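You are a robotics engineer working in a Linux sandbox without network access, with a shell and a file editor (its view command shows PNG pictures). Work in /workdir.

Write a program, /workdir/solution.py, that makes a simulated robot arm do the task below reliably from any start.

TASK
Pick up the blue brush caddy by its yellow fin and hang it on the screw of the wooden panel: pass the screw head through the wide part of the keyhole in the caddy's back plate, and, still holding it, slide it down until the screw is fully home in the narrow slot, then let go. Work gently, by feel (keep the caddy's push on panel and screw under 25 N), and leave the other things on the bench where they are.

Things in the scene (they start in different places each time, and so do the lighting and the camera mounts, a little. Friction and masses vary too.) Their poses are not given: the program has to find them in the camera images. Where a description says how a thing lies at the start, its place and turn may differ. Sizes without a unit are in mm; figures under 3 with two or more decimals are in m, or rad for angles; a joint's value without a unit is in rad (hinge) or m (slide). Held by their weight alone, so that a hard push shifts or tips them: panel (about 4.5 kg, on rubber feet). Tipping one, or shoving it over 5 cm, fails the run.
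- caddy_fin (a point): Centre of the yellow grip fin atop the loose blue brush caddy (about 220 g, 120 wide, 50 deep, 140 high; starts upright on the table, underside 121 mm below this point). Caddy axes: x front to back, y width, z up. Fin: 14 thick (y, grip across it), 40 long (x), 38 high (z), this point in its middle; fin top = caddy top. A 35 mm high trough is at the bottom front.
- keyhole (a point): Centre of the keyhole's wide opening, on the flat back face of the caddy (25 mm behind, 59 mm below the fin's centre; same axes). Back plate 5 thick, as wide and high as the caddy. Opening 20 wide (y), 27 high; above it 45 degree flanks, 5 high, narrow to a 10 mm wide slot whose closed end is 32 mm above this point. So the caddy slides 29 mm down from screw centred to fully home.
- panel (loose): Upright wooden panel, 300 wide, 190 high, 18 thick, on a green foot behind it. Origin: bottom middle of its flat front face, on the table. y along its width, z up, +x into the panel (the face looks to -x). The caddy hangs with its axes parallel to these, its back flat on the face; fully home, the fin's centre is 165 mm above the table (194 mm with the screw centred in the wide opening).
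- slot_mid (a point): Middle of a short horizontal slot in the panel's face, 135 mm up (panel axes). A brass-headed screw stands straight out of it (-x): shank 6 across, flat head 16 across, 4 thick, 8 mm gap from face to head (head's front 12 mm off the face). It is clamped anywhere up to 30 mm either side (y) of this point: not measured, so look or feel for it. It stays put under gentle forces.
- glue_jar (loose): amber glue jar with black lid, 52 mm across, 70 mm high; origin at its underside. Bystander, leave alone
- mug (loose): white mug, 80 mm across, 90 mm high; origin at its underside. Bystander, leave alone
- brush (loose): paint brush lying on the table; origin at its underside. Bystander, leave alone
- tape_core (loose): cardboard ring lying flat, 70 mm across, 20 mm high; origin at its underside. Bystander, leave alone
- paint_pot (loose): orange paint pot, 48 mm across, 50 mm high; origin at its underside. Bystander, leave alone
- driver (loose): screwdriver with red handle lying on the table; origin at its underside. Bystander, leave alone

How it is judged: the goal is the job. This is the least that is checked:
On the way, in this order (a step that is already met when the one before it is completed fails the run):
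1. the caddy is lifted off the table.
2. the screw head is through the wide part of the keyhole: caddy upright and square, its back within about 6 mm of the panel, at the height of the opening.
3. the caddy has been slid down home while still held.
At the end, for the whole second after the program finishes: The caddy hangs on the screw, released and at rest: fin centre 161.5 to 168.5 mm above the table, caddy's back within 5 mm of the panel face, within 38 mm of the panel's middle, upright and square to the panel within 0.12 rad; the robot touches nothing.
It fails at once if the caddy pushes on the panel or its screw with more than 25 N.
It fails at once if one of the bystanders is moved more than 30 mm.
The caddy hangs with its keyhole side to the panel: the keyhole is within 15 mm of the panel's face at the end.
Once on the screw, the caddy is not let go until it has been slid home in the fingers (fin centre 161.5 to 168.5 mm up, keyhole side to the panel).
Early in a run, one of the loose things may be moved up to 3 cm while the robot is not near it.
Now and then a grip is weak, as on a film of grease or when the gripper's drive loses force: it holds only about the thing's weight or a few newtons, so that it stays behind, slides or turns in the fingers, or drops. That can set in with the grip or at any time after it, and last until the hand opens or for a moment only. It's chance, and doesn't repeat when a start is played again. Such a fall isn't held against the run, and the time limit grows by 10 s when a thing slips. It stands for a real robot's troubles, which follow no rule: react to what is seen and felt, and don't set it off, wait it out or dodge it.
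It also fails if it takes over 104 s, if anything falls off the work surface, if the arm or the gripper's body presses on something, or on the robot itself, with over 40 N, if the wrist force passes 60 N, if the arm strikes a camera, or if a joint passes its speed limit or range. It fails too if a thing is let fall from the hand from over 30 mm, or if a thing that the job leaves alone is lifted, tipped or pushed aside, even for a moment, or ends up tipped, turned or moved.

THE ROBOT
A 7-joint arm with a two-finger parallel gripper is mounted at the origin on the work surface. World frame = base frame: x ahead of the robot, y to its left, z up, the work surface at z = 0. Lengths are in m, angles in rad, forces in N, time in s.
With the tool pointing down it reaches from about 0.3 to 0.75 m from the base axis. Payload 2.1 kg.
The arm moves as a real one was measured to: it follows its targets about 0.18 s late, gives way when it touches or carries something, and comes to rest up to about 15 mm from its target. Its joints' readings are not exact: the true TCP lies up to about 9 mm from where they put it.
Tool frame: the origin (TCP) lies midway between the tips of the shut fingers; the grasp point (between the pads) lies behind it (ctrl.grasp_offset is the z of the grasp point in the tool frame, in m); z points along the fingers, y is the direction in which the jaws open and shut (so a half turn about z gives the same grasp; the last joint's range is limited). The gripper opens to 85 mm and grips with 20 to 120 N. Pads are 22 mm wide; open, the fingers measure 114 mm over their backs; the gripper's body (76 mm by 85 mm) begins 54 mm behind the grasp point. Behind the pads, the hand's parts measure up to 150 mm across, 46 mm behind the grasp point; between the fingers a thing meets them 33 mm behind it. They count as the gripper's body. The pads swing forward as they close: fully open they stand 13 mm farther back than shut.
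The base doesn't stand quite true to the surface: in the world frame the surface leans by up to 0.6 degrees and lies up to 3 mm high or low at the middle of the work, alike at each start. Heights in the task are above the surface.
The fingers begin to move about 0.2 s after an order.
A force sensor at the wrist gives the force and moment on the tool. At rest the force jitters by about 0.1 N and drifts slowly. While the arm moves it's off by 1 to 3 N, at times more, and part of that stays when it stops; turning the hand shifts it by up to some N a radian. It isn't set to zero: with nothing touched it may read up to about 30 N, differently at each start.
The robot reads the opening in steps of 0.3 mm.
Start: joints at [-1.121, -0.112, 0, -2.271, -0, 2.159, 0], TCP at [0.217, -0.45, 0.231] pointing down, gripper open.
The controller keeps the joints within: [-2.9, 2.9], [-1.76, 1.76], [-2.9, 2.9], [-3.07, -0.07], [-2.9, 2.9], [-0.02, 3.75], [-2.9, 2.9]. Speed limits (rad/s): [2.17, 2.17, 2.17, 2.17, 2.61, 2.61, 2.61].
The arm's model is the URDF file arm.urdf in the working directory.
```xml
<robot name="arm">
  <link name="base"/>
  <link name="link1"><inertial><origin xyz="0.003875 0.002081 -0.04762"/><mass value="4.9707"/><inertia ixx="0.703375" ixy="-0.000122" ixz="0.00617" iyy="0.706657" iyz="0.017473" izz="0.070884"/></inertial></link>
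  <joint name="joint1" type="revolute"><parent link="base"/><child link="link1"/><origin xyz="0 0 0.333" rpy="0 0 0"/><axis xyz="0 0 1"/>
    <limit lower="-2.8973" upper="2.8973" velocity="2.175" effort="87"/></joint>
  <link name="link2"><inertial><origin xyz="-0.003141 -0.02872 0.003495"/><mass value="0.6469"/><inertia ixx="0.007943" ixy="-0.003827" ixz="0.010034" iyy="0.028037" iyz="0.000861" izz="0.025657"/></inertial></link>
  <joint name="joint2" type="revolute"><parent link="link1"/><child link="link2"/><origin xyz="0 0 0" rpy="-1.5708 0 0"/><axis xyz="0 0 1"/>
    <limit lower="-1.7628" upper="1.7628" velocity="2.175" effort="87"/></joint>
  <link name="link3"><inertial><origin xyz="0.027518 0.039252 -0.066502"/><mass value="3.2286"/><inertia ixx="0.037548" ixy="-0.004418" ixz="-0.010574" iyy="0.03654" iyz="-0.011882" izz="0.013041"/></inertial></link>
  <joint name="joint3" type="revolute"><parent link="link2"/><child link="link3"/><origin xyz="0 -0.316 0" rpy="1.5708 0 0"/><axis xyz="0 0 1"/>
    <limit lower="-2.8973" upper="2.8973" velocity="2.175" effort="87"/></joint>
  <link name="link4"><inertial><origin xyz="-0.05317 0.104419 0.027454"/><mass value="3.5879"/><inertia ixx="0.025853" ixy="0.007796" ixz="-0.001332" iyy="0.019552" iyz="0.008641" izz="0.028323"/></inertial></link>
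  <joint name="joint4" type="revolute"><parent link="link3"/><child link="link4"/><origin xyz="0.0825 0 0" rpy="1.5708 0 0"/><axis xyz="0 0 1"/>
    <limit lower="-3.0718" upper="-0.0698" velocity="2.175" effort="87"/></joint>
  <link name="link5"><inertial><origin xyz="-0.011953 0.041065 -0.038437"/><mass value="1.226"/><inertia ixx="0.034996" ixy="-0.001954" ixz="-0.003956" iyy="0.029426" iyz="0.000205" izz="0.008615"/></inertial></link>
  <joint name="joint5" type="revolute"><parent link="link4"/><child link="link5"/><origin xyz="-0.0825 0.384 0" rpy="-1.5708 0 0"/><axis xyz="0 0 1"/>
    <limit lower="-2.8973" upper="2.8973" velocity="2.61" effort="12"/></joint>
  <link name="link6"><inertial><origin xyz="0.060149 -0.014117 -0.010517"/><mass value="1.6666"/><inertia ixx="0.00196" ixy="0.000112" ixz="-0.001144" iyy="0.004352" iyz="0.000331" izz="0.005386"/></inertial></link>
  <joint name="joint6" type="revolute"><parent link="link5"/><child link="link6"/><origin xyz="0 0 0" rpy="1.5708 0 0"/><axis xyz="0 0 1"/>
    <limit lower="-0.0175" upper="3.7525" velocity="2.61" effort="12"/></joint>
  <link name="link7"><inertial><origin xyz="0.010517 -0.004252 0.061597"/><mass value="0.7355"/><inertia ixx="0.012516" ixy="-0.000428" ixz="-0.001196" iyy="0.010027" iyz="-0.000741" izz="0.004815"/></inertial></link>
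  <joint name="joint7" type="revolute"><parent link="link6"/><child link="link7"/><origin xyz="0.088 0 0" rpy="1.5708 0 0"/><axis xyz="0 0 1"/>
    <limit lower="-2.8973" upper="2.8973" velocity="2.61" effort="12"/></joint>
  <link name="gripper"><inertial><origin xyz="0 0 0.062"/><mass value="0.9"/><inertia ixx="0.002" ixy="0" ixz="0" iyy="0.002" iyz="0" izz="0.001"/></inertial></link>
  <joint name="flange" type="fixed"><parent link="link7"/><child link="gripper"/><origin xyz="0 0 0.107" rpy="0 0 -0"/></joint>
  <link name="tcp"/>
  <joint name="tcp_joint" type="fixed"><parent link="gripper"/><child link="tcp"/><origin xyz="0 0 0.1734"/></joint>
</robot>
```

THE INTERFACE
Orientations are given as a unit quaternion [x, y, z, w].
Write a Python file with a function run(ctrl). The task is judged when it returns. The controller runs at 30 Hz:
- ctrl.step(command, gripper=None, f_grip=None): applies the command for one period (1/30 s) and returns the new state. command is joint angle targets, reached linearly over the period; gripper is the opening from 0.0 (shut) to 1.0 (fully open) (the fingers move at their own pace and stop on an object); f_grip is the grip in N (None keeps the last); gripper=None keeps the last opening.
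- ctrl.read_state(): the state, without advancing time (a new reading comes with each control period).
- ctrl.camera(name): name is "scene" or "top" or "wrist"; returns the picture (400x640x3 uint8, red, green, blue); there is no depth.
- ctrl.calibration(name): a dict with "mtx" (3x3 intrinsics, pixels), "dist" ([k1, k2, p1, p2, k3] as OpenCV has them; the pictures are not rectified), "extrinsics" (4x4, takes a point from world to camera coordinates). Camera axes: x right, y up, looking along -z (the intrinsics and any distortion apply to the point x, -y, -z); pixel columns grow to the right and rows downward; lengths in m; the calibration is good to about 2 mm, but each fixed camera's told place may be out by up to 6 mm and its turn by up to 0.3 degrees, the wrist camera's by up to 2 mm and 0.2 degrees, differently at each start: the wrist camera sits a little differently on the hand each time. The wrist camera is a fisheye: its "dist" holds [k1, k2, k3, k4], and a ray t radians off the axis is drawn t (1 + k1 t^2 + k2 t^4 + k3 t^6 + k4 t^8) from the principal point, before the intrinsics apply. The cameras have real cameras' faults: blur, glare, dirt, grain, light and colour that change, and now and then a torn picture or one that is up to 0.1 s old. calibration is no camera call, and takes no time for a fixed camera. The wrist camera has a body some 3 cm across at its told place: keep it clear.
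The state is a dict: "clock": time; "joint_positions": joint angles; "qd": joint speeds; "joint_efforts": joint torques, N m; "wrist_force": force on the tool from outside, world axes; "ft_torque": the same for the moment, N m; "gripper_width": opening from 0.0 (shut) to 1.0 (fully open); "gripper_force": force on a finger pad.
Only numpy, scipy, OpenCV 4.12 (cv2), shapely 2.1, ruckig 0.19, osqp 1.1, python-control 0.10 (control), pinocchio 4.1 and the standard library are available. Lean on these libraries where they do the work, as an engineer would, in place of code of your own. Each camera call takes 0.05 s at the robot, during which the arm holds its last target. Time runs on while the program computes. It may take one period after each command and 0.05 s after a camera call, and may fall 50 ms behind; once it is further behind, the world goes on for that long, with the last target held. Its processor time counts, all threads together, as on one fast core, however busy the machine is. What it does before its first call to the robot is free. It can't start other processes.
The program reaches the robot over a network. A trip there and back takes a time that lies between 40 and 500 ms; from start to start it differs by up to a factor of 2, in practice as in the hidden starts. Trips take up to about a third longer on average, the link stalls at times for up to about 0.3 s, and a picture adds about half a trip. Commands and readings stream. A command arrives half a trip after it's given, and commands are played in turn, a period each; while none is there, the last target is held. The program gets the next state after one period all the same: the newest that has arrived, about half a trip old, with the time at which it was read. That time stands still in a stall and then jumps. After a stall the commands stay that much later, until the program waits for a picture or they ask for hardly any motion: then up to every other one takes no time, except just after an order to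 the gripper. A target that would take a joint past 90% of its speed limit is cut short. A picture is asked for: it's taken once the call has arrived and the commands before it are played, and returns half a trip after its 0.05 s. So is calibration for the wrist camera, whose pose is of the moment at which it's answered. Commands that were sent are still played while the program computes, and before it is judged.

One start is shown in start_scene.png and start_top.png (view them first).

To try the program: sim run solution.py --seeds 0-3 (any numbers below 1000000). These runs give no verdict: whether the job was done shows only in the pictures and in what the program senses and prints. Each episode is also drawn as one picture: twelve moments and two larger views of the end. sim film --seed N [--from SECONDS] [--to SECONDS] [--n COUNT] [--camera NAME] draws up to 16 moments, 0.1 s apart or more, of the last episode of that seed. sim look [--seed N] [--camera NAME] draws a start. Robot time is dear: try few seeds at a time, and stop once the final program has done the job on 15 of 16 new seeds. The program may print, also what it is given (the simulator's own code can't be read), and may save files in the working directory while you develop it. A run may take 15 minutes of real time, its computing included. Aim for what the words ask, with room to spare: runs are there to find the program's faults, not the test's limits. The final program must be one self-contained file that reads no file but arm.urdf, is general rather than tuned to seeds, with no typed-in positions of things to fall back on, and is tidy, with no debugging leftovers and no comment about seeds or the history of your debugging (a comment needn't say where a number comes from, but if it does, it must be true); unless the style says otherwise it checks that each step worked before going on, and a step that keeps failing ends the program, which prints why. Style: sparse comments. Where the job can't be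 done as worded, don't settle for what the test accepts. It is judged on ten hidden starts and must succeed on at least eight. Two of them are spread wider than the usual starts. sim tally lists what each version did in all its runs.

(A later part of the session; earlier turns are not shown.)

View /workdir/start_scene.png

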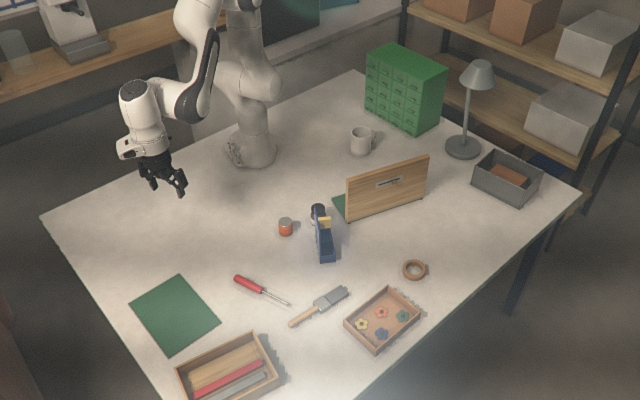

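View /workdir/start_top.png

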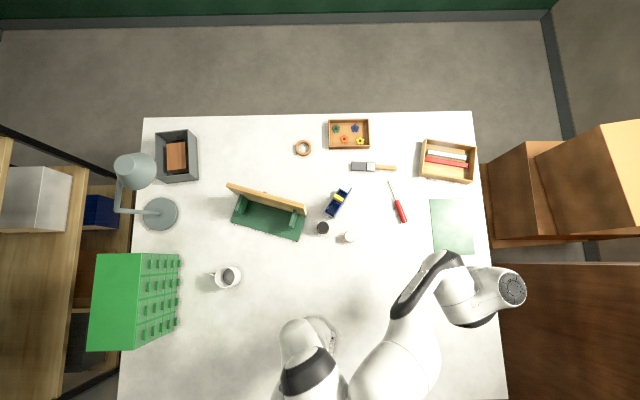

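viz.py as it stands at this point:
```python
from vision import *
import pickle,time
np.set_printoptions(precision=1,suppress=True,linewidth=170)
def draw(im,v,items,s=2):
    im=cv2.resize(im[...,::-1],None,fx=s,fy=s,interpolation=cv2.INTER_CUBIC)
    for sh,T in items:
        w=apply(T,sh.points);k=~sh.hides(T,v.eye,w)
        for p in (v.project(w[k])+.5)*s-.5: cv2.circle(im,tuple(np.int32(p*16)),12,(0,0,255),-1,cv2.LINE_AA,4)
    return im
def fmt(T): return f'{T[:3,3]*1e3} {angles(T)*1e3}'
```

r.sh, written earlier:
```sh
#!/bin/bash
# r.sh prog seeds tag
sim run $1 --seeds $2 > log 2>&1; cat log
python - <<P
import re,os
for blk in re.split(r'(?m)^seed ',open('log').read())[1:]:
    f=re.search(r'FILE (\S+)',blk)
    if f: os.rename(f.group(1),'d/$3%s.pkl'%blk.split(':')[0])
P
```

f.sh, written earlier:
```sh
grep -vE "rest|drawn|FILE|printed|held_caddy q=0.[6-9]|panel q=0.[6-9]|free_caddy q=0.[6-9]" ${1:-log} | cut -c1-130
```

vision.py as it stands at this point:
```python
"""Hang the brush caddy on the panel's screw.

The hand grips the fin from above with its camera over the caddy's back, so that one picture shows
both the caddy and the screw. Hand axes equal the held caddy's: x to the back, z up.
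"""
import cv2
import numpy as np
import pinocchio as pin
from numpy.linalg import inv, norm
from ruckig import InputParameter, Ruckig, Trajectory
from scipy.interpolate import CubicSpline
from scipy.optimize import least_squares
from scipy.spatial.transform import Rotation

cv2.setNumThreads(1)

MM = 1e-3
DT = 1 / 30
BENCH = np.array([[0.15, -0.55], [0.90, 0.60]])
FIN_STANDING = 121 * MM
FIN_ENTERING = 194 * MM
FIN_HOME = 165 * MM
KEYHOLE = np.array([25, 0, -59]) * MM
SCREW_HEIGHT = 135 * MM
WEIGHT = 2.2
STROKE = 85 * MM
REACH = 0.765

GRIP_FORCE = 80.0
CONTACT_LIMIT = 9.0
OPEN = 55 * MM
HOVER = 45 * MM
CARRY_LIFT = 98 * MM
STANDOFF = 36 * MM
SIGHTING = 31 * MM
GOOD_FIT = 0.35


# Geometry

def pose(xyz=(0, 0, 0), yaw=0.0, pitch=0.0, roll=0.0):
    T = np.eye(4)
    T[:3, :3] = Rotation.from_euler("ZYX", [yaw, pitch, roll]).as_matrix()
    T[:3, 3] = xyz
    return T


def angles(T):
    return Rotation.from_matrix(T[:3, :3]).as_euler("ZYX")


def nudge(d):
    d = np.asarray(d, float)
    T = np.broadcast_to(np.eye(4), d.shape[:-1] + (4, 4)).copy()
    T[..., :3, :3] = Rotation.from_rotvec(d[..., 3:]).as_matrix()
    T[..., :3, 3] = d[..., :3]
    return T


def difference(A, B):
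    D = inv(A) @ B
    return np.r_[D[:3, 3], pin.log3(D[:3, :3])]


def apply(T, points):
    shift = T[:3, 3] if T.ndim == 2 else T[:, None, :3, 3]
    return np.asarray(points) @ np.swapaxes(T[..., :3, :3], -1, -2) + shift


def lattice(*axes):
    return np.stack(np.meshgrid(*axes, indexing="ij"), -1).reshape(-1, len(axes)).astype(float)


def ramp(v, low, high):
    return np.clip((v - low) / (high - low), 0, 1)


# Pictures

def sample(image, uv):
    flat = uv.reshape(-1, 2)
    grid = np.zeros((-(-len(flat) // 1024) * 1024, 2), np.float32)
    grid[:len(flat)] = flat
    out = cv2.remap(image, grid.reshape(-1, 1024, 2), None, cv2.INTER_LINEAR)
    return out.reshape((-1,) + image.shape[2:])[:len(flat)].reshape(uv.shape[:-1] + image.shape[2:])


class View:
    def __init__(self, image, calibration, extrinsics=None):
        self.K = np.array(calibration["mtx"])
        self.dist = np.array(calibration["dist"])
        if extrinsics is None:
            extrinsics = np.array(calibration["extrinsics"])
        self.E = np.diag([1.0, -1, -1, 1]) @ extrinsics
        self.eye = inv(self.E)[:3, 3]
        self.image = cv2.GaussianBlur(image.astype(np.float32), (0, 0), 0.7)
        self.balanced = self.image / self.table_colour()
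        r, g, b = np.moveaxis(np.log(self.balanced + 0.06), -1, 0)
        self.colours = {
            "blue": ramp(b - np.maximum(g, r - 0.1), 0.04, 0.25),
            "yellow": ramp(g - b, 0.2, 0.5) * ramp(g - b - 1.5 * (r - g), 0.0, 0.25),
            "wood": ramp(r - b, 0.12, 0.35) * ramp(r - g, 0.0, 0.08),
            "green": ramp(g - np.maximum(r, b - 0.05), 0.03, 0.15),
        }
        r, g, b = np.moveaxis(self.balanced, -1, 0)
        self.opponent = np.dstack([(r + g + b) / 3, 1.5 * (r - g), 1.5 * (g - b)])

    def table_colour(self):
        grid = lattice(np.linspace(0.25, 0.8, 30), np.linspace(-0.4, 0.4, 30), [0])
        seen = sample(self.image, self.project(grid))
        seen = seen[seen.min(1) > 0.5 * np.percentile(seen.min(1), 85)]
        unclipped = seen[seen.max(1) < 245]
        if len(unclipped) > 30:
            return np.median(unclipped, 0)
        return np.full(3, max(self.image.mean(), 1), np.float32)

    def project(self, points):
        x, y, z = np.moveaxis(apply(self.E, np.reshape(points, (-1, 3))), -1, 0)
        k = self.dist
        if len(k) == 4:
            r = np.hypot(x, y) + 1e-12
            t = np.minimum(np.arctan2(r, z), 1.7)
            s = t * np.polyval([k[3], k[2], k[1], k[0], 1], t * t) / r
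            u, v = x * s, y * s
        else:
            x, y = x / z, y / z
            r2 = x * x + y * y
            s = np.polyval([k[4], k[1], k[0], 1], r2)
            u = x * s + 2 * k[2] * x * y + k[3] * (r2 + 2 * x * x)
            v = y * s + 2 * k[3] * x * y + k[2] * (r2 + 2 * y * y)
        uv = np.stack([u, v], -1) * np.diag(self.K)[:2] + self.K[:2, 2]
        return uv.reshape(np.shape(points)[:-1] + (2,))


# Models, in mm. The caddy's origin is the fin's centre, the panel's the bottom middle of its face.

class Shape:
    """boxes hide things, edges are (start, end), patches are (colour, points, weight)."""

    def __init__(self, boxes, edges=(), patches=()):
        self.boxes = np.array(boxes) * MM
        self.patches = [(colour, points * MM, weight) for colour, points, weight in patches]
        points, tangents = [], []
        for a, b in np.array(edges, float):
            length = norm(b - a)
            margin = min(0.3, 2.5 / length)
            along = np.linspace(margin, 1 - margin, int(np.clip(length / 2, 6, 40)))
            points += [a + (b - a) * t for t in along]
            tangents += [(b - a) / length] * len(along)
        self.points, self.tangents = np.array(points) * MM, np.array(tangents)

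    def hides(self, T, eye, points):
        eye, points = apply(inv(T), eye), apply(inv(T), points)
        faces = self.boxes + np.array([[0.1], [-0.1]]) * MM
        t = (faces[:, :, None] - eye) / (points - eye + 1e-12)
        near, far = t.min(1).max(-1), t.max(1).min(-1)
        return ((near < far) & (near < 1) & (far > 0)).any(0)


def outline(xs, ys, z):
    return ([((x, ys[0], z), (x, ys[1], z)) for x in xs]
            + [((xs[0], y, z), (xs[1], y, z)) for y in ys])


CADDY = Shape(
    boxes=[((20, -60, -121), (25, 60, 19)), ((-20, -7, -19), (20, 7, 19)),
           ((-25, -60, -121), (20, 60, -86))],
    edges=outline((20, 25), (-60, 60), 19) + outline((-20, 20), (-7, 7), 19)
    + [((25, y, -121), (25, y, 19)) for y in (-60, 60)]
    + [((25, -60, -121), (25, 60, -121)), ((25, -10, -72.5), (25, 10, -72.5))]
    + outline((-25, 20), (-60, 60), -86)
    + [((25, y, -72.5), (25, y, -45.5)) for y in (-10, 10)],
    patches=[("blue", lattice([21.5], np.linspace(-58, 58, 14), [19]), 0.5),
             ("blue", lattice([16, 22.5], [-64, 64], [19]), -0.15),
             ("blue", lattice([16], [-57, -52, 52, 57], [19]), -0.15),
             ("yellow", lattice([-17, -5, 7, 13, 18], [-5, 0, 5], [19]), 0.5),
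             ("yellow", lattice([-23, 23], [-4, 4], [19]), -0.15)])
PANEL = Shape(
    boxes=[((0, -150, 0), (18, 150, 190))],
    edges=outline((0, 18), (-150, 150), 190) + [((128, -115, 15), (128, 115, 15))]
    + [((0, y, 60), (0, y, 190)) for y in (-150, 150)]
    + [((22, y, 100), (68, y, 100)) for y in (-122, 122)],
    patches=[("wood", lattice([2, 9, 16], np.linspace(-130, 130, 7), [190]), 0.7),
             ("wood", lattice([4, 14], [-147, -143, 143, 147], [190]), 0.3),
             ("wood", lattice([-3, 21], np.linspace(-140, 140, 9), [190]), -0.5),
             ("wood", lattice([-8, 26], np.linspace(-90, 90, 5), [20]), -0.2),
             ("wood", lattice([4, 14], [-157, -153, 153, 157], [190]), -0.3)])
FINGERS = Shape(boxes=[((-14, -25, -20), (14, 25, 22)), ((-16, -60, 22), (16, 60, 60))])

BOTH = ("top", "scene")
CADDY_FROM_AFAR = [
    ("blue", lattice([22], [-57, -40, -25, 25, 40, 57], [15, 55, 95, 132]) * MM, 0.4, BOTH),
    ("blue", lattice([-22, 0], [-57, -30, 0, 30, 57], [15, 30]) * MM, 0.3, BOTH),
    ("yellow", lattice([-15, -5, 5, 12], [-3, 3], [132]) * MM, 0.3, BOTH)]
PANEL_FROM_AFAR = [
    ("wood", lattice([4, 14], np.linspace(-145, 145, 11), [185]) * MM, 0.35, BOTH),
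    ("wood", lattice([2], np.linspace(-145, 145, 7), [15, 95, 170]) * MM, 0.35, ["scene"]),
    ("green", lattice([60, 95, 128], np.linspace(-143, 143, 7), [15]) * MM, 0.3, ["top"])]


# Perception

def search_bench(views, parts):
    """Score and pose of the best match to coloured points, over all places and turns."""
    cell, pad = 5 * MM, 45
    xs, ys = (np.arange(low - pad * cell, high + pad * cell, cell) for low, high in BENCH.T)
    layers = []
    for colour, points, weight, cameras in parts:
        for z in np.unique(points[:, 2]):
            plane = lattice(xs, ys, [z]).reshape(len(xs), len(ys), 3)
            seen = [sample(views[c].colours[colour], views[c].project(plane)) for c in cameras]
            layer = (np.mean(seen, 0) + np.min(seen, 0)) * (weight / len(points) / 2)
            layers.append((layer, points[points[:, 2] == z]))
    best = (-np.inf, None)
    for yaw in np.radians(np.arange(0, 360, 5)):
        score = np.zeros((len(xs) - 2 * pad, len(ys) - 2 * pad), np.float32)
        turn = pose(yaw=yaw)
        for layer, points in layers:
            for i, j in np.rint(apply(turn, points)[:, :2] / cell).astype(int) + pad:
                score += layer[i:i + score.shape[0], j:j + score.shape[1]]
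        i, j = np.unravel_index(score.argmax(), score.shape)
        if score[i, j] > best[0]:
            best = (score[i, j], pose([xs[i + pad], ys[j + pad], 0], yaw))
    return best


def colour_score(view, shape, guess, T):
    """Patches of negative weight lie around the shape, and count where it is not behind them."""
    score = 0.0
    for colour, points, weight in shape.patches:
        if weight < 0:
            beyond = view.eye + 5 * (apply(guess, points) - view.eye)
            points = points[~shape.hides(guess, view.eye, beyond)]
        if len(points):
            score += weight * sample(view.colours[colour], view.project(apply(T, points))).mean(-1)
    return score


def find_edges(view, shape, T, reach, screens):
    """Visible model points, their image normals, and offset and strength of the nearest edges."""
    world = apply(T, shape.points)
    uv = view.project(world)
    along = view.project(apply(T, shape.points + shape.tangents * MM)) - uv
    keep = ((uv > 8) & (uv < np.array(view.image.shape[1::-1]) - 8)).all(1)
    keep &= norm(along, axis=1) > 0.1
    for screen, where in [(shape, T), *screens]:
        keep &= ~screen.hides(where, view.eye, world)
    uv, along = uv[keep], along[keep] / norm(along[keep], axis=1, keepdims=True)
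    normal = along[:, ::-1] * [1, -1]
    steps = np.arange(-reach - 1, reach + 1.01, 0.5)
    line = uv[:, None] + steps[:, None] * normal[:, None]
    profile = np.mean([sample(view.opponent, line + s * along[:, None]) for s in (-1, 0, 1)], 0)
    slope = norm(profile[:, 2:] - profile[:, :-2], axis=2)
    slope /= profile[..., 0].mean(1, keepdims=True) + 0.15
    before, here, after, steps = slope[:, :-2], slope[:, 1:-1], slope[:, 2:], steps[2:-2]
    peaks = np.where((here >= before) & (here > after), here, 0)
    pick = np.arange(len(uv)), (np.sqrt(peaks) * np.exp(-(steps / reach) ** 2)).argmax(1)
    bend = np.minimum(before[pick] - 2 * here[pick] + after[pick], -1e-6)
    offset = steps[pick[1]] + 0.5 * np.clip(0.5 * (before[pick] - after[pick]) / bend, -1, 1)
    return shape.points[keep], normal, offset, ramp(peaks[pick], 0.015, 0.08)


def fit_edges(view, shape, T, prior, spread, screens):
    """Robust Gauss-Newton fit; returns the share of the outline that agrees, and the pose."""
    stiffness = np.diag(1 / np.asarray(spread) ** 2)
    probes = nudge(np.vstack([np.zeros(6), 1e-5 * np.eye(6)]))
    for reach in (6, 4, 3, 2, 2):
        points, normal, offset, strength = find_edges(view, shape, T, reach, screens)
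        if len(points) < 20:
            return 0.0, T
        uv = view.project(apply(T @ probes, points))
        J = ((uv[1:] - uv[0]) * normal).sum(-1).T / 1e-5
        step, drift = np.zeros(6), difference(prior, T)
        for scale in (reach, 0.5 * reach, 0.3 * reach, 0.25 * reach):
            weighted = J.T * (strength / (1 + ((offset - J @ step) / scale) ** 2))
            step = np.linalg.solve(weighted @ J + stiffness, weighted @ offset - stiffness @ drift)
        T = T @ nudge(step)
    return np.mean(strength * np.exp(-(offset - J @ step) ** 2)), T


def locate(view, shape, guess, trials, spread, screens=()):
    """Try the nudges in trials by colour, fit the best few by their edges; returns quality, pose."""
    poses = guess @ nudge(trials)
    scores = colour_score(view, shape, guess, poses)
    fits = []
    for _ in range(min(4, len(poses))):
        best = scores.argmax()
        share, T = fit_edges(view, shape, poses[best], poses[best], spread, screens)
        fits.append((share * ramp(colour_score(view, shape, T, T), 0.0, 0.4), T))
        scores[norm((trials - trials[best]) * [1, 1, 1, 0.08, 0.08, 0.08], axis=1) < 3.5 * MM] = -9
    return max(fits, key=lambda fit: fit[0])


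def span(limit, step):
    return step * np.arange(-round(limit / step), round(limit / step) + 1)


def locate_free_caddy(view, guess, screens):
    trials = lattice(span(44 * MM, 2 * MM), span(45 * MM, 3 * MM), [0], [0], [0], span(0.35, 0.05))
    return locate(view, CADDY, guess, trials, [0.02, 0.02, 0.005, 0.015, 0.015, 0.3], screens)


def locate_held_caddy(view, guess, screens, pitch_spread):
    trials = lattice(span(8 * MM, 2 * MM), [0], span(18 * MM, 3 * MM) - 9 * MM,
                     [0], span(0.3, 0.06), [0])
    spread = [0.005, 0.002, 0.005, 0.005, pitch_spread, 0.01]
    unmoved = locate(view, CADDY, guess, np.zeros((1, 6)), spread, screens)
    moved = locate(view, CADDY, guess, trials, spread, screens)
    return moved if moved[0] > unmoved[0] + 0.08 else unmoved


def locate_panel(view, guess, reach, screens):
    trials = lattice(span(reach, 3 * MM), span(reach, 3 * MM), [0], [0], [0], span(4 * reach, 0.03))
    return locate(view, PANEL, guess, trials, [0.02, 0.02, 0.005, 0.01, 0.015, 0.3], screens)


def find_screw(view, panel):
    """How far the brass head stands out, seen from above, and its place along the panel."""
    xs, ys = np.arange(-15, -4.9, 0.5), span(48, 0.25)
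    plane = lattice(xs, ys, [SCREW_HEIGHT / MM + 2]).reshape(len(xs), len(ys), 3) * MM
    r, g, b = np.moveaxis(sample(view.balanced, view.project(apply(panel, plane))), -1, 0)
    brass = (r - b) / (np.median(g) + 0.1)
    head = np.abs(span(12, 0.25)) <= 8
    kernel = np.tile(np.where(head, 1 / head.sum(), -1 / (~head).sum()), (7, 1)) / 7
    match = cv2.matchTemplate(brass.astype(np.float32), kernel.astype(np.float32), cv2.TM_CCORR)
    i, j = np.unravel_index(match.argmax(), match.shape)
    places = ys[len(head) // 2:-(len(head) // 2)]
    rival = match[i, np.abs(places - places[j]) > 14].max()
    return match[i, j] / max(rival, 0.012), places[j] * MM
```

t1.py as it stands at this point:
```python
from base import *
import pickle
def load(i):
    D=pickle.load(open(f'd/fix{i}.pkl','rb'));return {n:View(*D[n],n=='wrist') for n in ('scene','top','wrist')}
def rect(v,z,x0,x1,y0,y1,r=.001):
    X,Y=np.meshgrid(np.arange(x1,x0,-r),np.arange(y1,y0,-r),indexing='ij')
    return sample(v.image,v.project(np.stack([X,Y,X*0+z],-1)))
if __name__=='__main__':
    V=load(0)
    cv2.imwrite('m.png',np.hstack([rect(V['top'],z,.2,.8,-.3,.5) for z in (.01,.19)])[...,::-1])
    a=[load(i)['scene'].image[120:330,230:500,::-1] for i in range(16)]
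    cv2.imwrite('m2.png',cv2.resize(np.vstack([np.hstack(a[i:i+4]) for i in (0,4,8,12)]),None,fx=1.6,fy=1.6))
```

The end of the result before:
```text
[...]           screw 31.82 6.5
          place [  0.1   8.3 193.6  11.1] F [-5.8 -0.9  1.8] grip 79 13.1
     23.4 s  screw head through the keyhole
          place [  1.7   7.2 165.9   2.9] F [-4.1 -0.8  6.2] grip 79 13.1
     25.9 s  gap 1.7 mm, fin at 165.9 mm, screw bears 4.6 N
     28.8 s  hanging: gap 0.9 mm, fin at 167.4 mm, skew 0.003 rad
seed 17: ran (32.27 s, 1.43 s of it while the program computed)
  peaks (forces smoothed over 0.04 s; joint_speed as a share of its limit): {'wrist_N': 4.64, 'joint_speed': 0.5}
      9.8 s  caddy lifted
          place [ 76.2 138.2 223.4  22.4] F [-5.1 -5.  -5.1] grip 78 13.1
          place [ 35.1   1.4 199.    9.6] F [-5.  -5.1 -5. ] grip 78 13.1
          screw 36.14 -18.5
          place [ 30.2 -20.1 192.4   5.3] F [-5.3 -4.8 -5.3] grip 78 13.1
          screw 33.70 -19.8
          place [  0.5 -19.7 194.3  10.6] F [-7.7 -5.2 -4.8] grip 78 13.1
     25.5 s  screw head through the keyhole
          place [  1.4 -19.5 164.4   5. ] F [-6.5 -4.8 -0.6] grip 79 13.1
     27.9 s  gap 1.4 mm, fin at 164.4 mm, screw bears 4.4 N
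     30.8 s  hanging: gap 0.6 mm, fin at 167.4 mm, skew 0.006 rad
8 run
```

```bash
cd /workdir; cat > inj.py <<'E'
import sys
mode=sys.argv[1]
open('dbg2.py','w').write(open('dbg.py').read()+f'''
_MODE="{mode}"
_S=dict(n=0,armed=False,done=False)
_st=Arm.step
def st(s,**k):
    if _S['armed'] and not _S['done']:
        _S['n']-=1
        if _S['n']==0: k=dict(gripper=.19);print('INJECT open')
        if _S['n']==-12: k=dict(gripper=0.);_S['done']=True
    _st(s,**k)
Arm.step=st
def _hook(name,n):
    f=getattr(Job,name)
    def g(s,*a):
        if not _S['armed']: _S.update(armed=True,n=n)
        return f(s,*a)
    setattr(Job,name,g)
if _MODE=='carry': _hook('carry',65)
if _MODE=='stand': _hook('line_up',25)
if _MODE=='screw': _hook('slide_home',1)
if _MODE=='miss':
    _lu=Job.line_up
    def lu(s,o):
        _lu(s,o+(0 if _S['done'] else .005))
        if not _S['done']: s.screw+=.005
        _S['done']=True
    Job.line_up=lu
''')
E
for m in carry:20-21 stand:22-23 screw:24 miss:25; do python inj.py ${m%:*}; ./r.sh dbg2.py ${m#*:} i > /dev/null; echo "== $m"; sh f.sh | grep -v "^ *screw [0-9]"; grep drawn log; done; python - <<'E'
import pickle
for s in (16,17,12): print(len(pickle.load(open(f'/workdir/d/c{s}.pkl','rb'))['pics']))
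E
```

```text
== carry:20-21
seed 20: ran (15.36 s, 0.82 s of it while the program computed)
  peaks (forces smoothed over 0.04 s; joint_speed as a share of its limit): {'wrist_N': 4.57, 'joint_speed': 0.47}
      9.9 s  the caddy moved in the fingers
    Traceback (most recent call last):
      File "/workdir/dbg2.py", line 827, in run
        self.pick()
        ~~~~~~~~~^^
      File "/workdir/dbg2.py", line 674, in pick
        self.check_grip()
        ~~~~~~~~~~~~~~~^^
      File "/workdir/dbg2.py", line 624, in check_grip
        raise Slip("the caddy moved in the fingers")
    program.Slip: the caddy moved in the fingers
    
    During handling of the above exception, another exception occurred:
    
    Traceback (most recent call last):
      File "/workdir/dbg2.py", line 883, in run
        try: _run(_C(ctrl))
             ~~~~^^^^^^^^^^
      File "/workdir/dbg2.py", line 843, in run
        Job(ctrl).run()
        ~~~~~~~~~~~~~^^
      File "/workdir/dbg2.py", line 834, in run
        self.recover()
        ~~~~~~~~~~~~^^
      File "/workdir/dbg2.py", line 808, in recover
        self.find_again()
        ~~~~~~~~~~~~~~~^^
      File "/workdir/dbg2.py", line 815, in find_again
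        fits = [locate_free_caddy(view, guess, [(PANEL, self.panel)]) for guess in (below, hanging)]
                ~~~~~~~~~~~~~~~~~^^^^^^^^^^^^^^^^^^^^^^^^^^^^^^^^^^^^
      File "/workdir/dbg2.py", line 867, in g
        r=f(view,*a);_R['pics'][-1]['fits'].append((n,a[0],r));P=_R['pics'][-1]
      File "/workdir/dbg2.py", line 300, in locate_free_caddy
        return locate(view, CADDY, guess, trials, [0.02, 0.02, 0.005, 0.015, 0.015, 0.3], screens)
      File "/workdir/dbg2.py", line 288, in locate
        share, T = fit_edges(view, shape, poses[best], poses[best], spread, screens)
                   ~~~~~~~~~^^^^^^^^^^^^^^^^^^^^^^^^^^^^^^^^^^^^^^^^^^^^^^^^^^^^^^^^
      File "/workdir/dbg2.py", line 268, in fit_edges
        points, normal, offset, strength = find_edges(view, shape, T, reach, screens)
                                           ~~~~~~~~~~^^^^^^^^^^^^^^^^^^^^^^^^^^^^^^^^
      File "/workdir/dbg2.py", line 252, in find_edges
        profile = np.mean([sample(view.opponent, line + s * along[:, None]) for s in (-1, 0, 1)], 0)
                           ~~~~~~^^^^^^^^^^^^^^^^^^^^^^^^^^^^^^^^^^^^^^^^^^
      File "/workdir/dbg2.py", line 84, in sample
        out = cv2.remap(image, grid.reshape(-1, 1024, 2), None, cv2.INTER_LINEAR)
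    cv2.error: OpenCV(4.12.0) /io/opencv/modules/imgproc/src/imgwarp.cpp:1703: error: (-215:Assertion failed) !_map1.empty() in fu
    
    
seed 21: ran (4.0 s, 0.57 s of it while the program computed)
  peaks (forces smoothed over 0.04 s; joint_speed as a share of its limit): {'wrist_N': 0.11, 'joint_speed': 0.0}
    Stopped: cannot find the standing caddy and the panel
2 run
seed 20 drawn, picture: /workdir/pics/film_43_20.png
== stand:22-23
seed 22: ran (47.97 s, 2.42 s of it while the program computed)
  peaks (forces smoothed over 0.04 s; joint_speed as a share of its limit): {'wrist_N': 5.02, 'joint_speed': 0.49}
     12.8 s  caddy lifted
          place [ 87.5 123.6 220.6  20.6] F [ -0.2   6.6 -13.3] grip 82 12.8
          place [ 36.    2.1 200.8  16.1] F [ -0.2   6.5 -13.4] grip 82 12.8
          place [ 33.7  -5.1 192.9   5.1] F [ -0.6   6.5 -13. ] grip 82 12.8
    INJECT open
     21.8 s  the caddy left the fingers
     33.1 s  caddy lifted
          place [ 39.7  -3.8 203.2   1.5] F [ -0.6   6.8 -13.5] grip 79 13.1
          place [ 30.9  -4.6 193.4   2.9] F [ -0.5   6.7 -12.9] grip 79 13.1
          place [ -0.   -4.  193.4  15.2] F [ -2.6   6.8 -13.2] grip 79 13.1
     41.1 s  screw head through the keyhole
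          place [  1.7  -3.  165.2  11.9] F [-1.8  7.5 -7.9] grip 80 13.1
     43.5 s  gap 1.7 mm, fin at 165.2 mm, screw bears 5.5 N
     46.5 s  hanging: gap 0.9 mm, fin at 166.9 mm, skew 0.014 rad
seed 23: ran (44.2 s, 2.17 s of it while the program computed)
  peaks (forces smoothed over 0.04 s; joint_speed as a share of its limit): {'wrist_N': 4.56, 'joint_speed': 0.5}
     10.2 s  caddy lifted
          place [ 93.9 102.8 222.6  19.2] F [ 9.  2. -3.] grip 79 13.1
          place [ 35.5   2.3 201.3   8.7] F [ 9.3  1.8 -3. ] grip 79 13.1
    INJECT open
       #7 18.5 held_caddy q=0.14 [  8.5   3.8 -29.2][ 15.5 242.3   5.6]
          place [ 42.1   6.5 122.8  23.9] F [ 9.2  1.9 -0.7] grip 0 16.2
     18.8 s  the caddy moved in the fingers
     19.4 s  the caddy left the fingers
     28.7 s  caddy lifted
          place [ 36.9   7.7 204.7   5.4] F [ 9.2  1.9 -2.5] grip 78 13.1
          place [ 32.3   9.4 194.4   4.9] F [ 9.3  2.  -2.8] grip 78 13.1
          place [  0.9   9.9 193.    7.4] F [ 6.4  2.1 -3.1] grip 78 13.1
     37.1 s  screw head through the keyhole
          place [  1.7   9.7 165.6   5.8] F [7.7 1.8 1.3] grip 79 13.1
     39.6 s  gap 1.7 mm, fin at 165.6 mm, screw bears 4.2 N
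     42.7 s  hanging: gap 0.6 mm, fin at 167.1 mm, skew 0.007 rad
2 run
seed 22 drawn, picture: /workdir/pics/film_45_22.png
seed 23 drawn, picture: /workdir/pics/film_45_23.png
== screw:24
seed 24: ran (30.3 s, 1.48 s of it while the program computed)
  peaks (forces smoothed over 0.04 s; joint_speed as a share of its limit): {'wrist_N': 8.75, 'joint_speed': 0.48}
     10.8 s  caddy lifted
          place [ 85.5 113.7 225.5  17.9] F [-0.2  1.7  0.6] grip 78 13.1
          place [ 35.8   4.7 200.9   6.9] F [0.3 2.1 0.4] grip 78 13.1
          place [ 30.6   3.9 193.4   2.1] F [-0.3  1.8  0.7] grip 78 13.1
          place [  0.4   4.3 193.2   8.1] F [-2.8  2.2  0.6] grip 78 13.1
     22.4 s  screw head through the keyhole
    INJECT open
       #10 24.4 held_caddy q=0.47 [ -0.6   1.1 -27.1][  -4.2 -109.5    7.1]
          place [ -6.2   2.6 167.2 117.4] F [0.2 1.8 1.5] grip 79 11.7
     24.4 s  gap -6.2 mm, fin at 167.2 mm, screw bears 0.9 N
          place [ -0.2   2.8 166.    8.5] F [-1.9  1.2  4.9] grip 80 11.7
     25.8 s  gap -0.2 mm, fin at 166.0 mm, screw bears 4.4 N
     28.8 s  hanging: gap 2.3 mm, fin at 167.8 mm, skew 0.021 rad
1 run
seed 24 drawn, picture: /workdir/pics/film_46_24.png
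== miss:25
seed 25: ran (36.32 s, 1.85 s of it while the program computed)
  peaks (forces smoothed over 0.04 s; joint_speed as a share of its limit): {'wrist_N': 7.36, 'joint_speed': 0.3}
      9.5 s  caddy lifted
          place [111.1 121.  226.5  18.3] F [-3.3  3.7 -1.5] grip 79 13.1
          place [ 33.5   6.2 201.2   8.6] F [-2.9  3.4 -1.3] grip 79 13.1
          place [ 30.5 -26.6 192.5   5.1] F [-3.1  3.6 -1.5] grip 79 13.1
          place [ 12.  -27.5 194.5  25. ] F [-10.2   3.9  -1.8] grip 79 13.1
     22.9 s  not on the screw, backing off
          place [ 35.7 -27.  193.3  10.8] F [-3.1  3.5 -1.6] grip 79 13.1
          place [ 35.7 -27.  193.2  11. ] F [-2.9  3.4 -1.6] grip 79 13.1
          place [ 30.4 -31.8 193.6   1.5] F [-2.7  3.5 -1.4] grip 79 13.1
          place [ -0.7 -31.5 193.1  14. ] F [-5.8  4.1 -1.6] grip 79 13.1
     29.7 s  screw head through the keyhole
          place [  2.1 -31.  164.4  10.4] F [-3.6  4.2  2.2] grip 80 13.1
     32.1 s  gap 2.1 mm, fin at 164.4 mm, screw bears 3.8 N
    Stopped: the caddy does not hang as it should: gap 0.8 mm, fin at 169.0 mm, skew 0.007 rad
1 run
seed 25 drawn, picture: /workdir/pics/film_47_25.png
12
12
18
```

```bash
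cd /workdir; python - <<'E'
from viz import *
R=pickle.load(open('d/i21.pkl','rb'))
V={n:View(im,c) for n,im,c in R['fixed'][:2]}
for p in (CADDY_FROM_AFAR,PANEL_FROM_AFAR):
    s,T=search_bench(V,p);print(s,fmt(T))
rows=[]
for n,im,c in R['fixed'][:2]:
    v=V[n];print(v.table_colour());m=np.dstack([v.colours['blue'],np.maximum(v.colours['green'],v.colours['yellow']),v.colours['wood']])*255
    rows.append(np.hstack([im[...,::-1],m.astype(np.uint8)]))
cv2.imwrite('m2.png',np.vstack(rows))
R=pickle.load(open('d/i25.pkl','rb'));P=R['pics'][-1];v=View(P['im'],P['cal'],P['E'])
for p in R['pics'][-3:]:
  for n,g,r in p['fits']:print(n,r[0],fmt(r[1]))
cv2.imwrite('m.png',draw(P['im'],v,[(PANEL if 'panel' in n else CADDY,r[1]) for n,g,r in P['fits']],4)[300:1150,450:2100])
E
```

View /workdir/m2.png

View /workdir/m.png

```text
0.43644992 [ 540. -300.    0.] [872.7   0.    0. ]
0.34037495 [ 615. -545.    0.] [-2181.7     0.      0. ]
[159.1 154.5 135.4]
[120.9 109.3  96.6]
locate_held_caddy 0.8684522114117612 [634.  235.8 199.2] [2526.6   26.     6.4]
locate_panel 0.7531095345807793 [598.3 221.8   5.5] [2525.5   12.9    1.6]
locate_held_caddy 0.9335977333343842 [635.1 233.9 170.5] [2526.4   14.2    3. ]
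locate_panel 0.7530927130164173 [597.5 221.6   5.8] [2528.7   23.9    6. ]
locate_free_caddy 0.7122441276970088 [635.4 232.4 170. ] [2524.7    5.5    2.3]
locate_panel 0.7354807886859482 [596.7 219.8   1.1] [2525.3   11.1    6.7]
```

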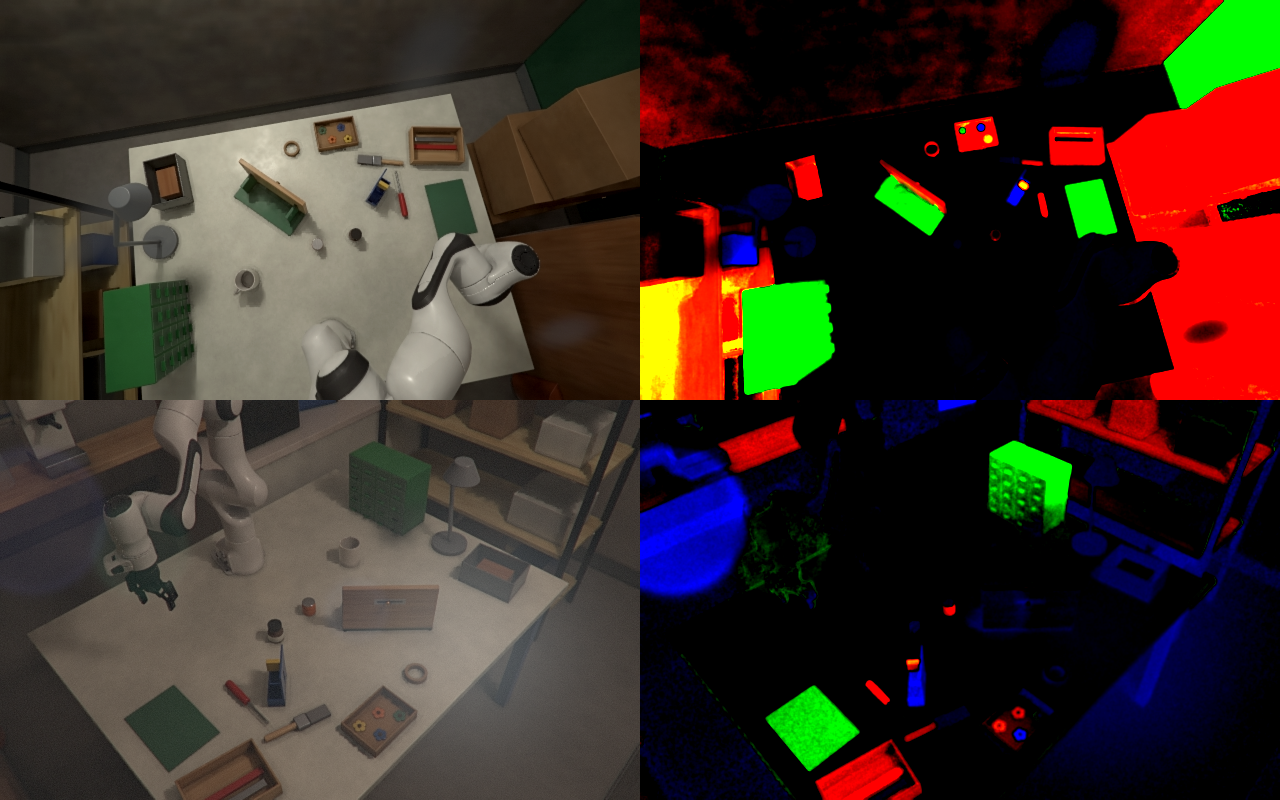

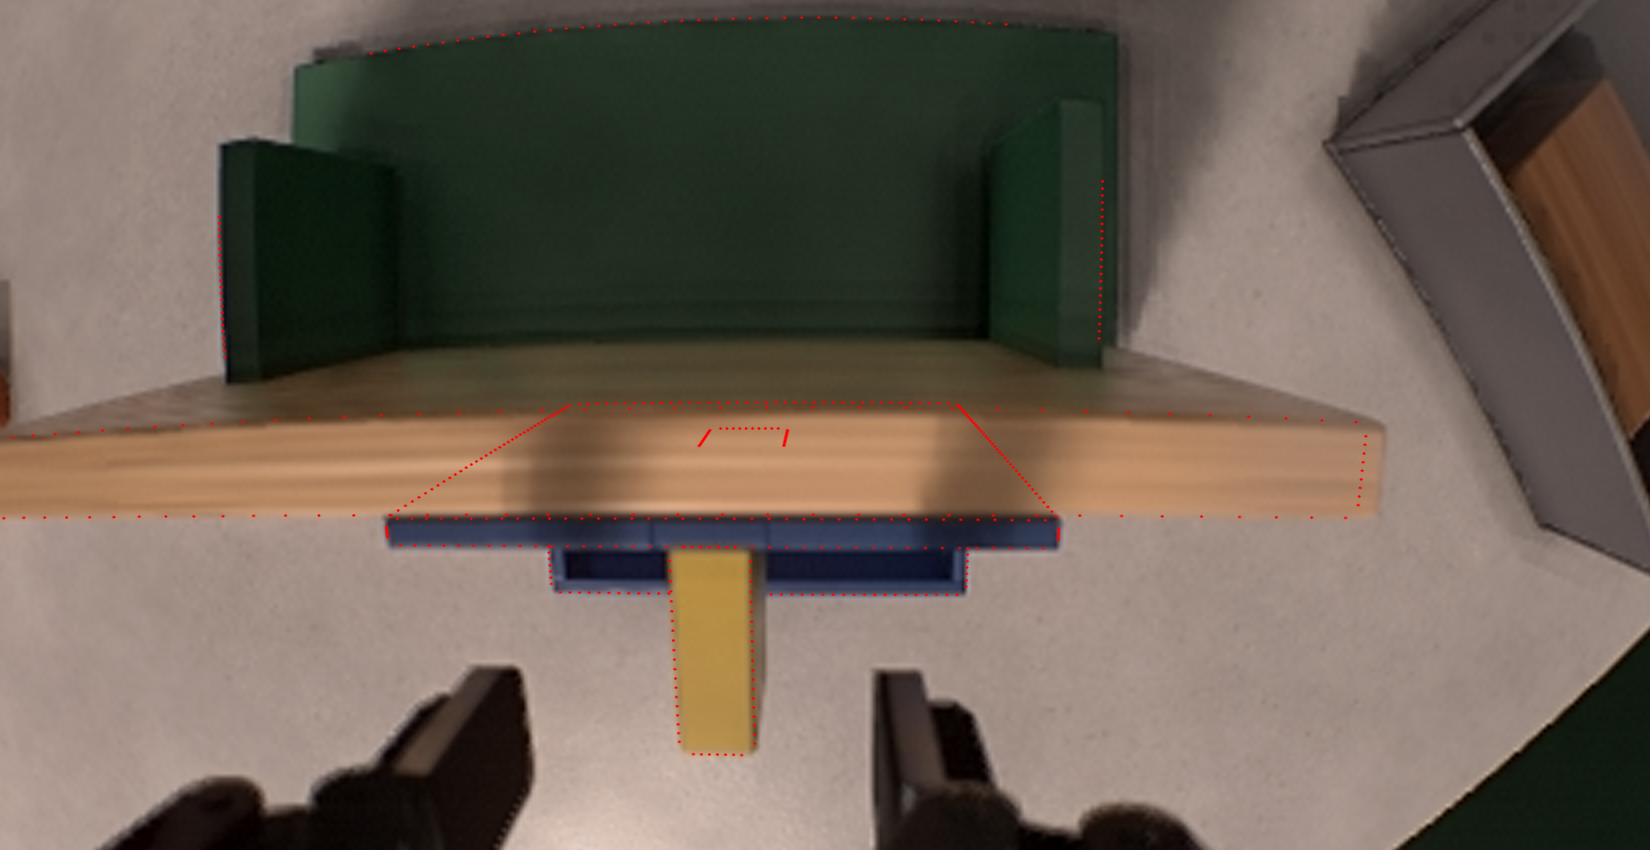

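```bash
cd /workdir; cat > t8.py <<'E'
from viz import *
import vision,glob
data=[]
for f in sorted(glob.glob('d/[bci]*.pkl')):
    for P in pickle.load(open(f,'rb'))['pics']:
        F={n:(g,r) for n,g,r in P['fits']}
        if 'locate_panel' in F:
            v=View(P['im'],P['cal'],P['E']);T=F['locate_panel'][1][1]
            c=[r[1] for n,g,r in P['fits'] if 'caddy' in n][-1]
            data.append((v,T,[(CADDY,c)],f))
print(len(data))
B=[((0,-150,0),(18,150,190))]
top=Shape(B,outline((0,18),(-150,150),190)+[((0,y,60),(0,y,190)) for y in (-150,150)]+[((128,-115,15),(128,115,15))]+[((1,y,190),(17,y,190)) for y in (-150,150)]*2)
rows=[];last=None
for v,T,sc,f in data:
    q,T2=fit_edges(v,top,T,T,[.02,.02,.02,.003,.015,.3],sc)
    eye=apply(inv(T2),v.eye)*1e3
    if abs(eye[1])>60: continue
    out=[]
    for s in (-1,1):
        sh=Shape(B,[((35,s*122,100),(68,s*122,100))]);p,n,off,st=find_edges(v,sh,T2,4,sc)
        if len(p)<8: out.append(np.nan);continue
        d=((v.project(apply(T2,p+[0,MM,0]))-v.project(apply(T2,p)))*n).sum(1);out.append(s*122+np.median(off/d))
    rows.append([*eye,*out,*(difference(T,T2)[:3]*1e3)])
R=np.array(rows);R=R[np.isfinite(R).all(1)]
w=R[:,4]-R[:,3];m=(R[:,4]+R[:,3])/2
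for lo,hi in ((280,300),(300,322),(322,340),(340,360)):
    k=(R[:,2]>lo)&(R[:,2]<=hi);print(lo,k.sum(),np.percentile(w[k],[20,50,80]),np.percentile(R[k,7],[20,50,80]))
for lo,hi in ((-60,-35),(-35,-22),(-22,-10),(-10,30)):
    k=(R[:,1]>lo)&(R[:,1]<=hi);print(lo,k.sum(),np.percentile(m[k],[20,50,80]))
E
OMP_NUM_THREADS=1 python t8.py
```

```text
158
280 19 [245.5 246.  246.2] [-1.6 -1.1 -0.6]
300 71 [244.  244.4 244.9] [-0.5 -0.3  0. ]
322 29 [243.6 244.1 244.3] [-0.3 -0.1  0.1]
340 11 [243.  243.1 244.2] [0.5 0.6 1. ]
-60 30 [0.4 1.8 2.4]
-35 20 [0.9 1.6 1.7]
-22 59 [0.3 0.7 0.9]
-10 22 [-0.3 -0.   0.2]
```

```bash
cd /workdir; python - <<'E'
s=open('vision.py').read()
s=s.replace("[((22, y, 100), (68, y, 100)) for y in (-122, 122)]","[((30, y, 110), (60, y, 110)) for y in (-116.5, 116.5)]").replace("np.clip(length / 2, 6, 40)","np.clip(length / 1.2, 6, 40) if length < 25 else np.clip(length / 2, 6, 40)") if 0 else s.replace("[((22, y, 100), (68, y, 100)) for y in (-122, 122)]","[((30, y, 110), (60, y, 110)) for y in (-116.5, 116.5)]")
s=s.replace("int(np.clip(length / 2, 6, 40))","int(np.clip(3.5 * np.sqrt(length), 6, 45))")
s=s.replace('''    uv, along = uv[keep]''','''    if keep.sum() < 20:
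        return None
    uv, along = uv[keep]''').replace('''        points, normal, offset, strength = find_edges(view, shape, T, reach, screens)
        if len(points) < 20:
            return 0.0, T
''','''        found = find_edges(view, shape, T, reach, screens)
        if found is None:
            return 0.0, T
        points, normal, offset, strength = found
''')
s=s.replace('''        self.opponent = np.dstack([(r + g + b) / 3, 1.5 * (r - g), 1.5 * (g - b)])
''','''        self.opponent = np.dstack([(r + g + b) / 3, 1.5 * (r - g), 1.5 * (g - b)])

    def edge_map(self):
        smooth = cv2.GaussianBlur(self.opponent, (0, 0), 0.8)
        slope = np.sqrt(sum(np.square(d).sum(2) for d in np.gradient(smooth, axis=(0, 1))))
        slope /= smooth[..., 0] + 0.15
        return ramp(slope, 2 * np.median(slope), 2 * np.median(slope) + 0.04)
''')
a=s.index('BOTH = (');b=s.index('# Perception')
s=s[:a]+'''TOP, SCENE, BOTH = ["top"], ["scene"], ["top", "scene"]
CADDY_FROM_AFAR = [
    ("blue", lattice([22], [-57, -40, -25, 25, 40, 57], [15, 55, 95, 132]), 0.4, BOTH),
    ("blue", lattice([-22, 0], [-57, -30, 0, 30, 57], [15, 30]), 0.3, BOTH),
    ("yellow", lattice([-15, -5, 5, 12], [-3, 3], [132]), 0.3, BOTH),
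    ("blue", lattice([-110, 110], [-110, 0, 110], [15]), -0.2, BOTH),
    ("yellow", lattice([-60, 0, 60], [-60, 60], [132]), -0.2, BOTH)]
PANEL_FROM_AFAR = [
    ("wood", lattice([4, 14], np.linspace(-145, 145, 11), [190]), 0.3, BOTH),
    ("wood", lattice([2], np.linspace(-140, 140, 7), [15, 95, 170]), 0.2, SCENE),
    ("green", lattice([60, 95, 120], np.linspace(-135, 135, 7), [15]), 0.25, TOP),
    ("edge", lattice([128], np.linspace(-140, 140, 9), [15]), 0.1, TOP),
    ("edge", lattice([0], np.linspace(-140, 140, 9), [3, 190]), 0.1, SCENE),
    ("edge", lattice([0], [-150, 150], [15, 95, 170]), 0.1, SCENE),
    ("edge", lattice([0], np.linspace(-120, 120, 7), [55, 95]), -0.2, SCENE),
    ("wood", lattice([-15, 9, 33], [-175, 175], [190]), -0.1, BOTH),
    ("wood", lattice([-45], np.linspace(-140, 140, 7), [3]), -0.15, SCENE),
    ("green", lattice([155], np.linspace(-140, 140, 7), [15]), -0.2, TOP)]


'''+s[b:]
s=s.replace('''    layers = []
    for colour, points, weight, cameras in parts:
''','''    maps = {c: dict(view.colours, edge=view.edge_map()) for c, view in views.items()}
    layers = []
    for colour, points, weight, cameras in parts:
        points = points * MM
''').replace("sample(views[c].colours[colour],","sample(maps[c][colour],").replace("cell, pad = 5 * MM, 45","cell, pad = 5 * MM, 48")
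s=s.replace("(np.mean(seen, 0) + np.min(seen, 0)) * (weight / len(points) / 2)","(0.7 * np.mean(seen, 0) + 0.3 * np.min(seen, 0)) * (weight / len(points))")
open('vision.py','w').write(s)
E
cat > t9.py <<'E'
from viz import *
import vision,glob,re
src=open('vision.py').read()
exec(src[src.index('def search_bench'):src.index('def colour_score')].replace('best = (-np.inf, None)','best = (-np.inf, None);S=-9').replace('        i, j = np.unravel','        S=np.maximum(S,score)\n        i, j = np.unravel').replace('    return best','    i,j=np.unravel_index(S.argmax(),S.shape);S[max(0,i-30):i+30,max(0,j-30):j+30]=-9\n    return (*best,S.max())'))
sets={}
for i in range(16):
    D=pickle.load(open(f'd/fix{i}.pkl','rb'));sets[i]={n:D[n] for n in BOTH}
for f in glob.glob('d/[ci]*.pkl'):
    i=int(re.findall(r'\d+',f)[0])
    if i>15: sets[i]={n:(im,c) for n,im,c in pickle.load(open(f,'rb'))['fixed'][:2]}
def wash(im): g=im.mean(2,keepdims=True);return (0.6*(g+0.25*(im-g))+[40,40,46]).astype(np.uint8)
for i in sorted(sets):
    line=f'{i:2d}';ref={}
    for w in (None,'scene','top'):
        V={n:View(wash(im) if n==w else im,c) for n,(im,c) in sets[i].items()}
        for k,p in enumerate((CADDY_FROM_AFAR,PANEL_FROM_AFAR)):
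            t=time.process_time();s,T,r=search_bench(V,p);ref.setdefault(k,T);d=difference(ref[k],T)
            line+=f' | {s:.2f}/{r:.2f} '+(f'{T[0,3]:.2f} {T[1,3]:5.2f} {np.degrees(angles(T)[0]):4.0f}' if w is None else f'{norm(d[:3])*1e3:3.0f}mm {np.degrees(d[5]):4.0f}')
    print(line,round(time.process_time()-t,2))
E
OMP_NUM_THREADS=1 python t9.py
```

```text
 0 | 0.60/0.14 0.56 -0.15   80 | 0.75/0.35 0.60  0.17  130 | 0.30/0.12   0mm   -0 | 0.51/0.35   5mm   -0 | 0.28/0.09  11mm   -5 | 0.46/0.27   5mm   -0 0.19
 1 | 0.54/0.10 0.63 -0.11   60 | 0.86/0.50 0.65  0.25  165 | 0.30/0.10   0mm  175 | 0.57/0.39   5mm   -0 | 0.25/0.10  11mm  -15 | 0.50/0.28   0mm   -0 0.18
 2 | 0.46/0.21 0.67 -0.18 -115 | 1.04/0.36 0.56  0.14  135 | 0.24/0.10   7mm    5 | 0.64/0.33   0mm    0 | 0.19/0.14   5mm    0 | 0.61/0.30   0mm    0 0.18
 3 | 0.60/0.16 0.63 -0.14 -130 | 0.80/0.36 0.61  0.18  150 | 0.27/0.11   5mm   -5 | 0.49/0.33   0mm    0 | 0.26/0.13   0mm   -0 | 0.53/0.32   5mm    0 0.19
 4 | 0.75/0.16 0.59 -0.07   55 | 1.03/0.39 0.59  0.19  135 | 0.33/0.12   5mm -170 | 0.64/0.33   0mm    0 | 0.35/0.14   0mm  180 | 0.61/0.28   0mm    0 0.18
 5 | 0.63/0.13 0.59 -0.20 -135 | 0.86/0.36 0.53  0.19  140 | 0.30/0.12   5mm  -10 | 0.59/0.33   0mm    0 | 0.32/0.10   5mm    0 | 0.54/0.29   0mm    0 0.18
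 6 | 0.65/0.14 0.52 -0.07   10 | 0.89/0.35 0.47  0.15  145 | 0.32/0.13   5mm   -0 | 0.62/0.32   0mm   -0 | 0.28/0.12   5mm   -0 | 0.53/0.26   0mm   -0 0.17
 7 | 0.68/0.15 0.54 -0.15  170 | 0.97/0.40 0.48  0.26  140 | 0.27/0.12   0mm   -0 | 0.60/0.33   0mm    0 | 0.33/0.12   7mm   -0 | 0.56/0.26   0mm    0 0.19
 8 | 0.83/0.17 0.61 -0.07  -10 | 0.84/0.42 0.53  0.25  160 | 0.36/0.13   5mm    0 | 0.58/0.38   5mm    0 | 0.38/0.14   5mm    0 | 0.49/0.28   5mm    0 0.18
 9 | 0.55/0.12 0.57 -0.10 -140 | 0.81/0.37 0.50  0.31  160 | 0.27/0.11  11mm   -5 | 0.50/0.33   5mm    0 | 0.31/0.07   5mm   10 | 0.54/0.29   5mm    0 0.2
10 | 0.65/0.13 0.59 -0.19   10 | 0.91/0.39 0.60  0.19  135 | 0.34/0.12   0mm   -0 | 0.61/0.33   0mm    0 | 0.28/0.11   5mm   -0 | 0.57/0.28   0mm    0 0.2
11 | 0.54/0.15 0.48 -0.30  100 | 0.78/0.29 0.50  0.10  135 | 0.19/0.09   5mm    0 | 0.43/0.25   0mm    0 | 0.30/0.14   0mm    0 | 0.56/0.28   0mm    0 0.18
12 | 0.71/0.12 0.49 -0.24 -105 | 0.80/0.39 0.60  0.26  135 | 0.29/0.12   5mm    0 | 0.52/0.36   0mm    0 | 0.35/0.10  10mm    0 | 0.46/0.25   0mm    0 0.18
13 | 0.59/0.12 0.64 -0.17 -110 | 0.78/0.33 0.60  0.15  140 | 0.26/0.05   0mm   -0 | 0.45/0.32   0mm    0 | 0.24/0.12   0mm    5 | 0.56/0.31   0mm    0 0.2
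14 | 0.59/0.14 0.62 -0.22   20 | 0.91/0.46 0.51  0.29  160 | 0.20/0.07   5mm    0 | 0.56/0.34   5mm    0 | 0.32/0.13   0mm    0 | 0.51/0.28   0mm    0 0.2
15 | 0.77/0.12 0.52 -0.17  -80 | 0.91/0.35 0.49  0.28  135 | 0.28/0.12   0mm    0 | 0.54/0.36   0mm    0 | 0.38/0.11   0mm    0 | 0.53/0.27   5mm    0 0.18
16 | 0.66/0.14 0.54 -0.17  -55 | 0.85/0.37 0.63  0.25  145 | 0.31/0.12   5mm    0 | 0.55/0.29   0mm   -0 | 0.36/0.12  11mm    0 | 0.50/0.25   0mm   -0 0.18
17 | 0.51/0.12 0.58 -0.17   25 | 0.78/0.38 0.69  0.09  145 | 0.30/0.12   7mm    0 | 0.60/0.34   0mm   -0 | 0.24/0.06   7mm   -5 | 0.47/0.28   0mm   -0 0.19
20 | 0.66/0.15 0.53 -0.30 -100 | 0.85/0.33 0.47  0.20  150 | 0.31/0.13   0mm   -0 | 0.52/0.29   7mm    0 | 0.30/0.14  10mm   10 | 0.54/0.28   5mm    0 0.18
21 | 0.48/0.12 0.54 -0.30   50 | 0.62/0.34 0.63  0.12  135 | 0.24/0.12  10mm    5 | 0.58/0.32   0mm    0 | 0.25/0.08   0mm   -5 | 0.29/0.21   0mm    0 0.18
22 | 0.47/0.17 0.56 -0.23   50 | 0.94/0.41 0.60  0.16  155 | 0.26/0.13   5mm   -5 | 0.59/0.34   7mm   -0 | 0.18/0.14  11mm    0 | 0.57/0.32   5mm   -0 0.17
23 | 0.56/0.17 0.58 -0.17   25 | 0.93/0.36 0.50  0.22  135 | 0.17/0.11   0mm    0 | 0.54/0.35   0mm    0 | 0.35/0.14   5mm   -5 | 0.53/0.30   0mm    0 0.18
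24 | 0.62/0.18 0.64 -0.20   65 | 0.77/0.34 0.48  0.29  150 | 0.27/0.11   7mm    5 | 0.51/0.30   5mm    0 | 0.34/0.12   5mm   -0 | 0.46/0.26   0mm    0 0.17
25 | 0.56/0.09 0.63 -0.23  160 | 0.84/0.36 0.60  0.21  145 | 0.17/0.09   7mm   -5 | 0.52/0.34   5mm   -0 | 0.28/0.07   0mm    0 | 0.49/0.22   5mm   -0 0.18
```

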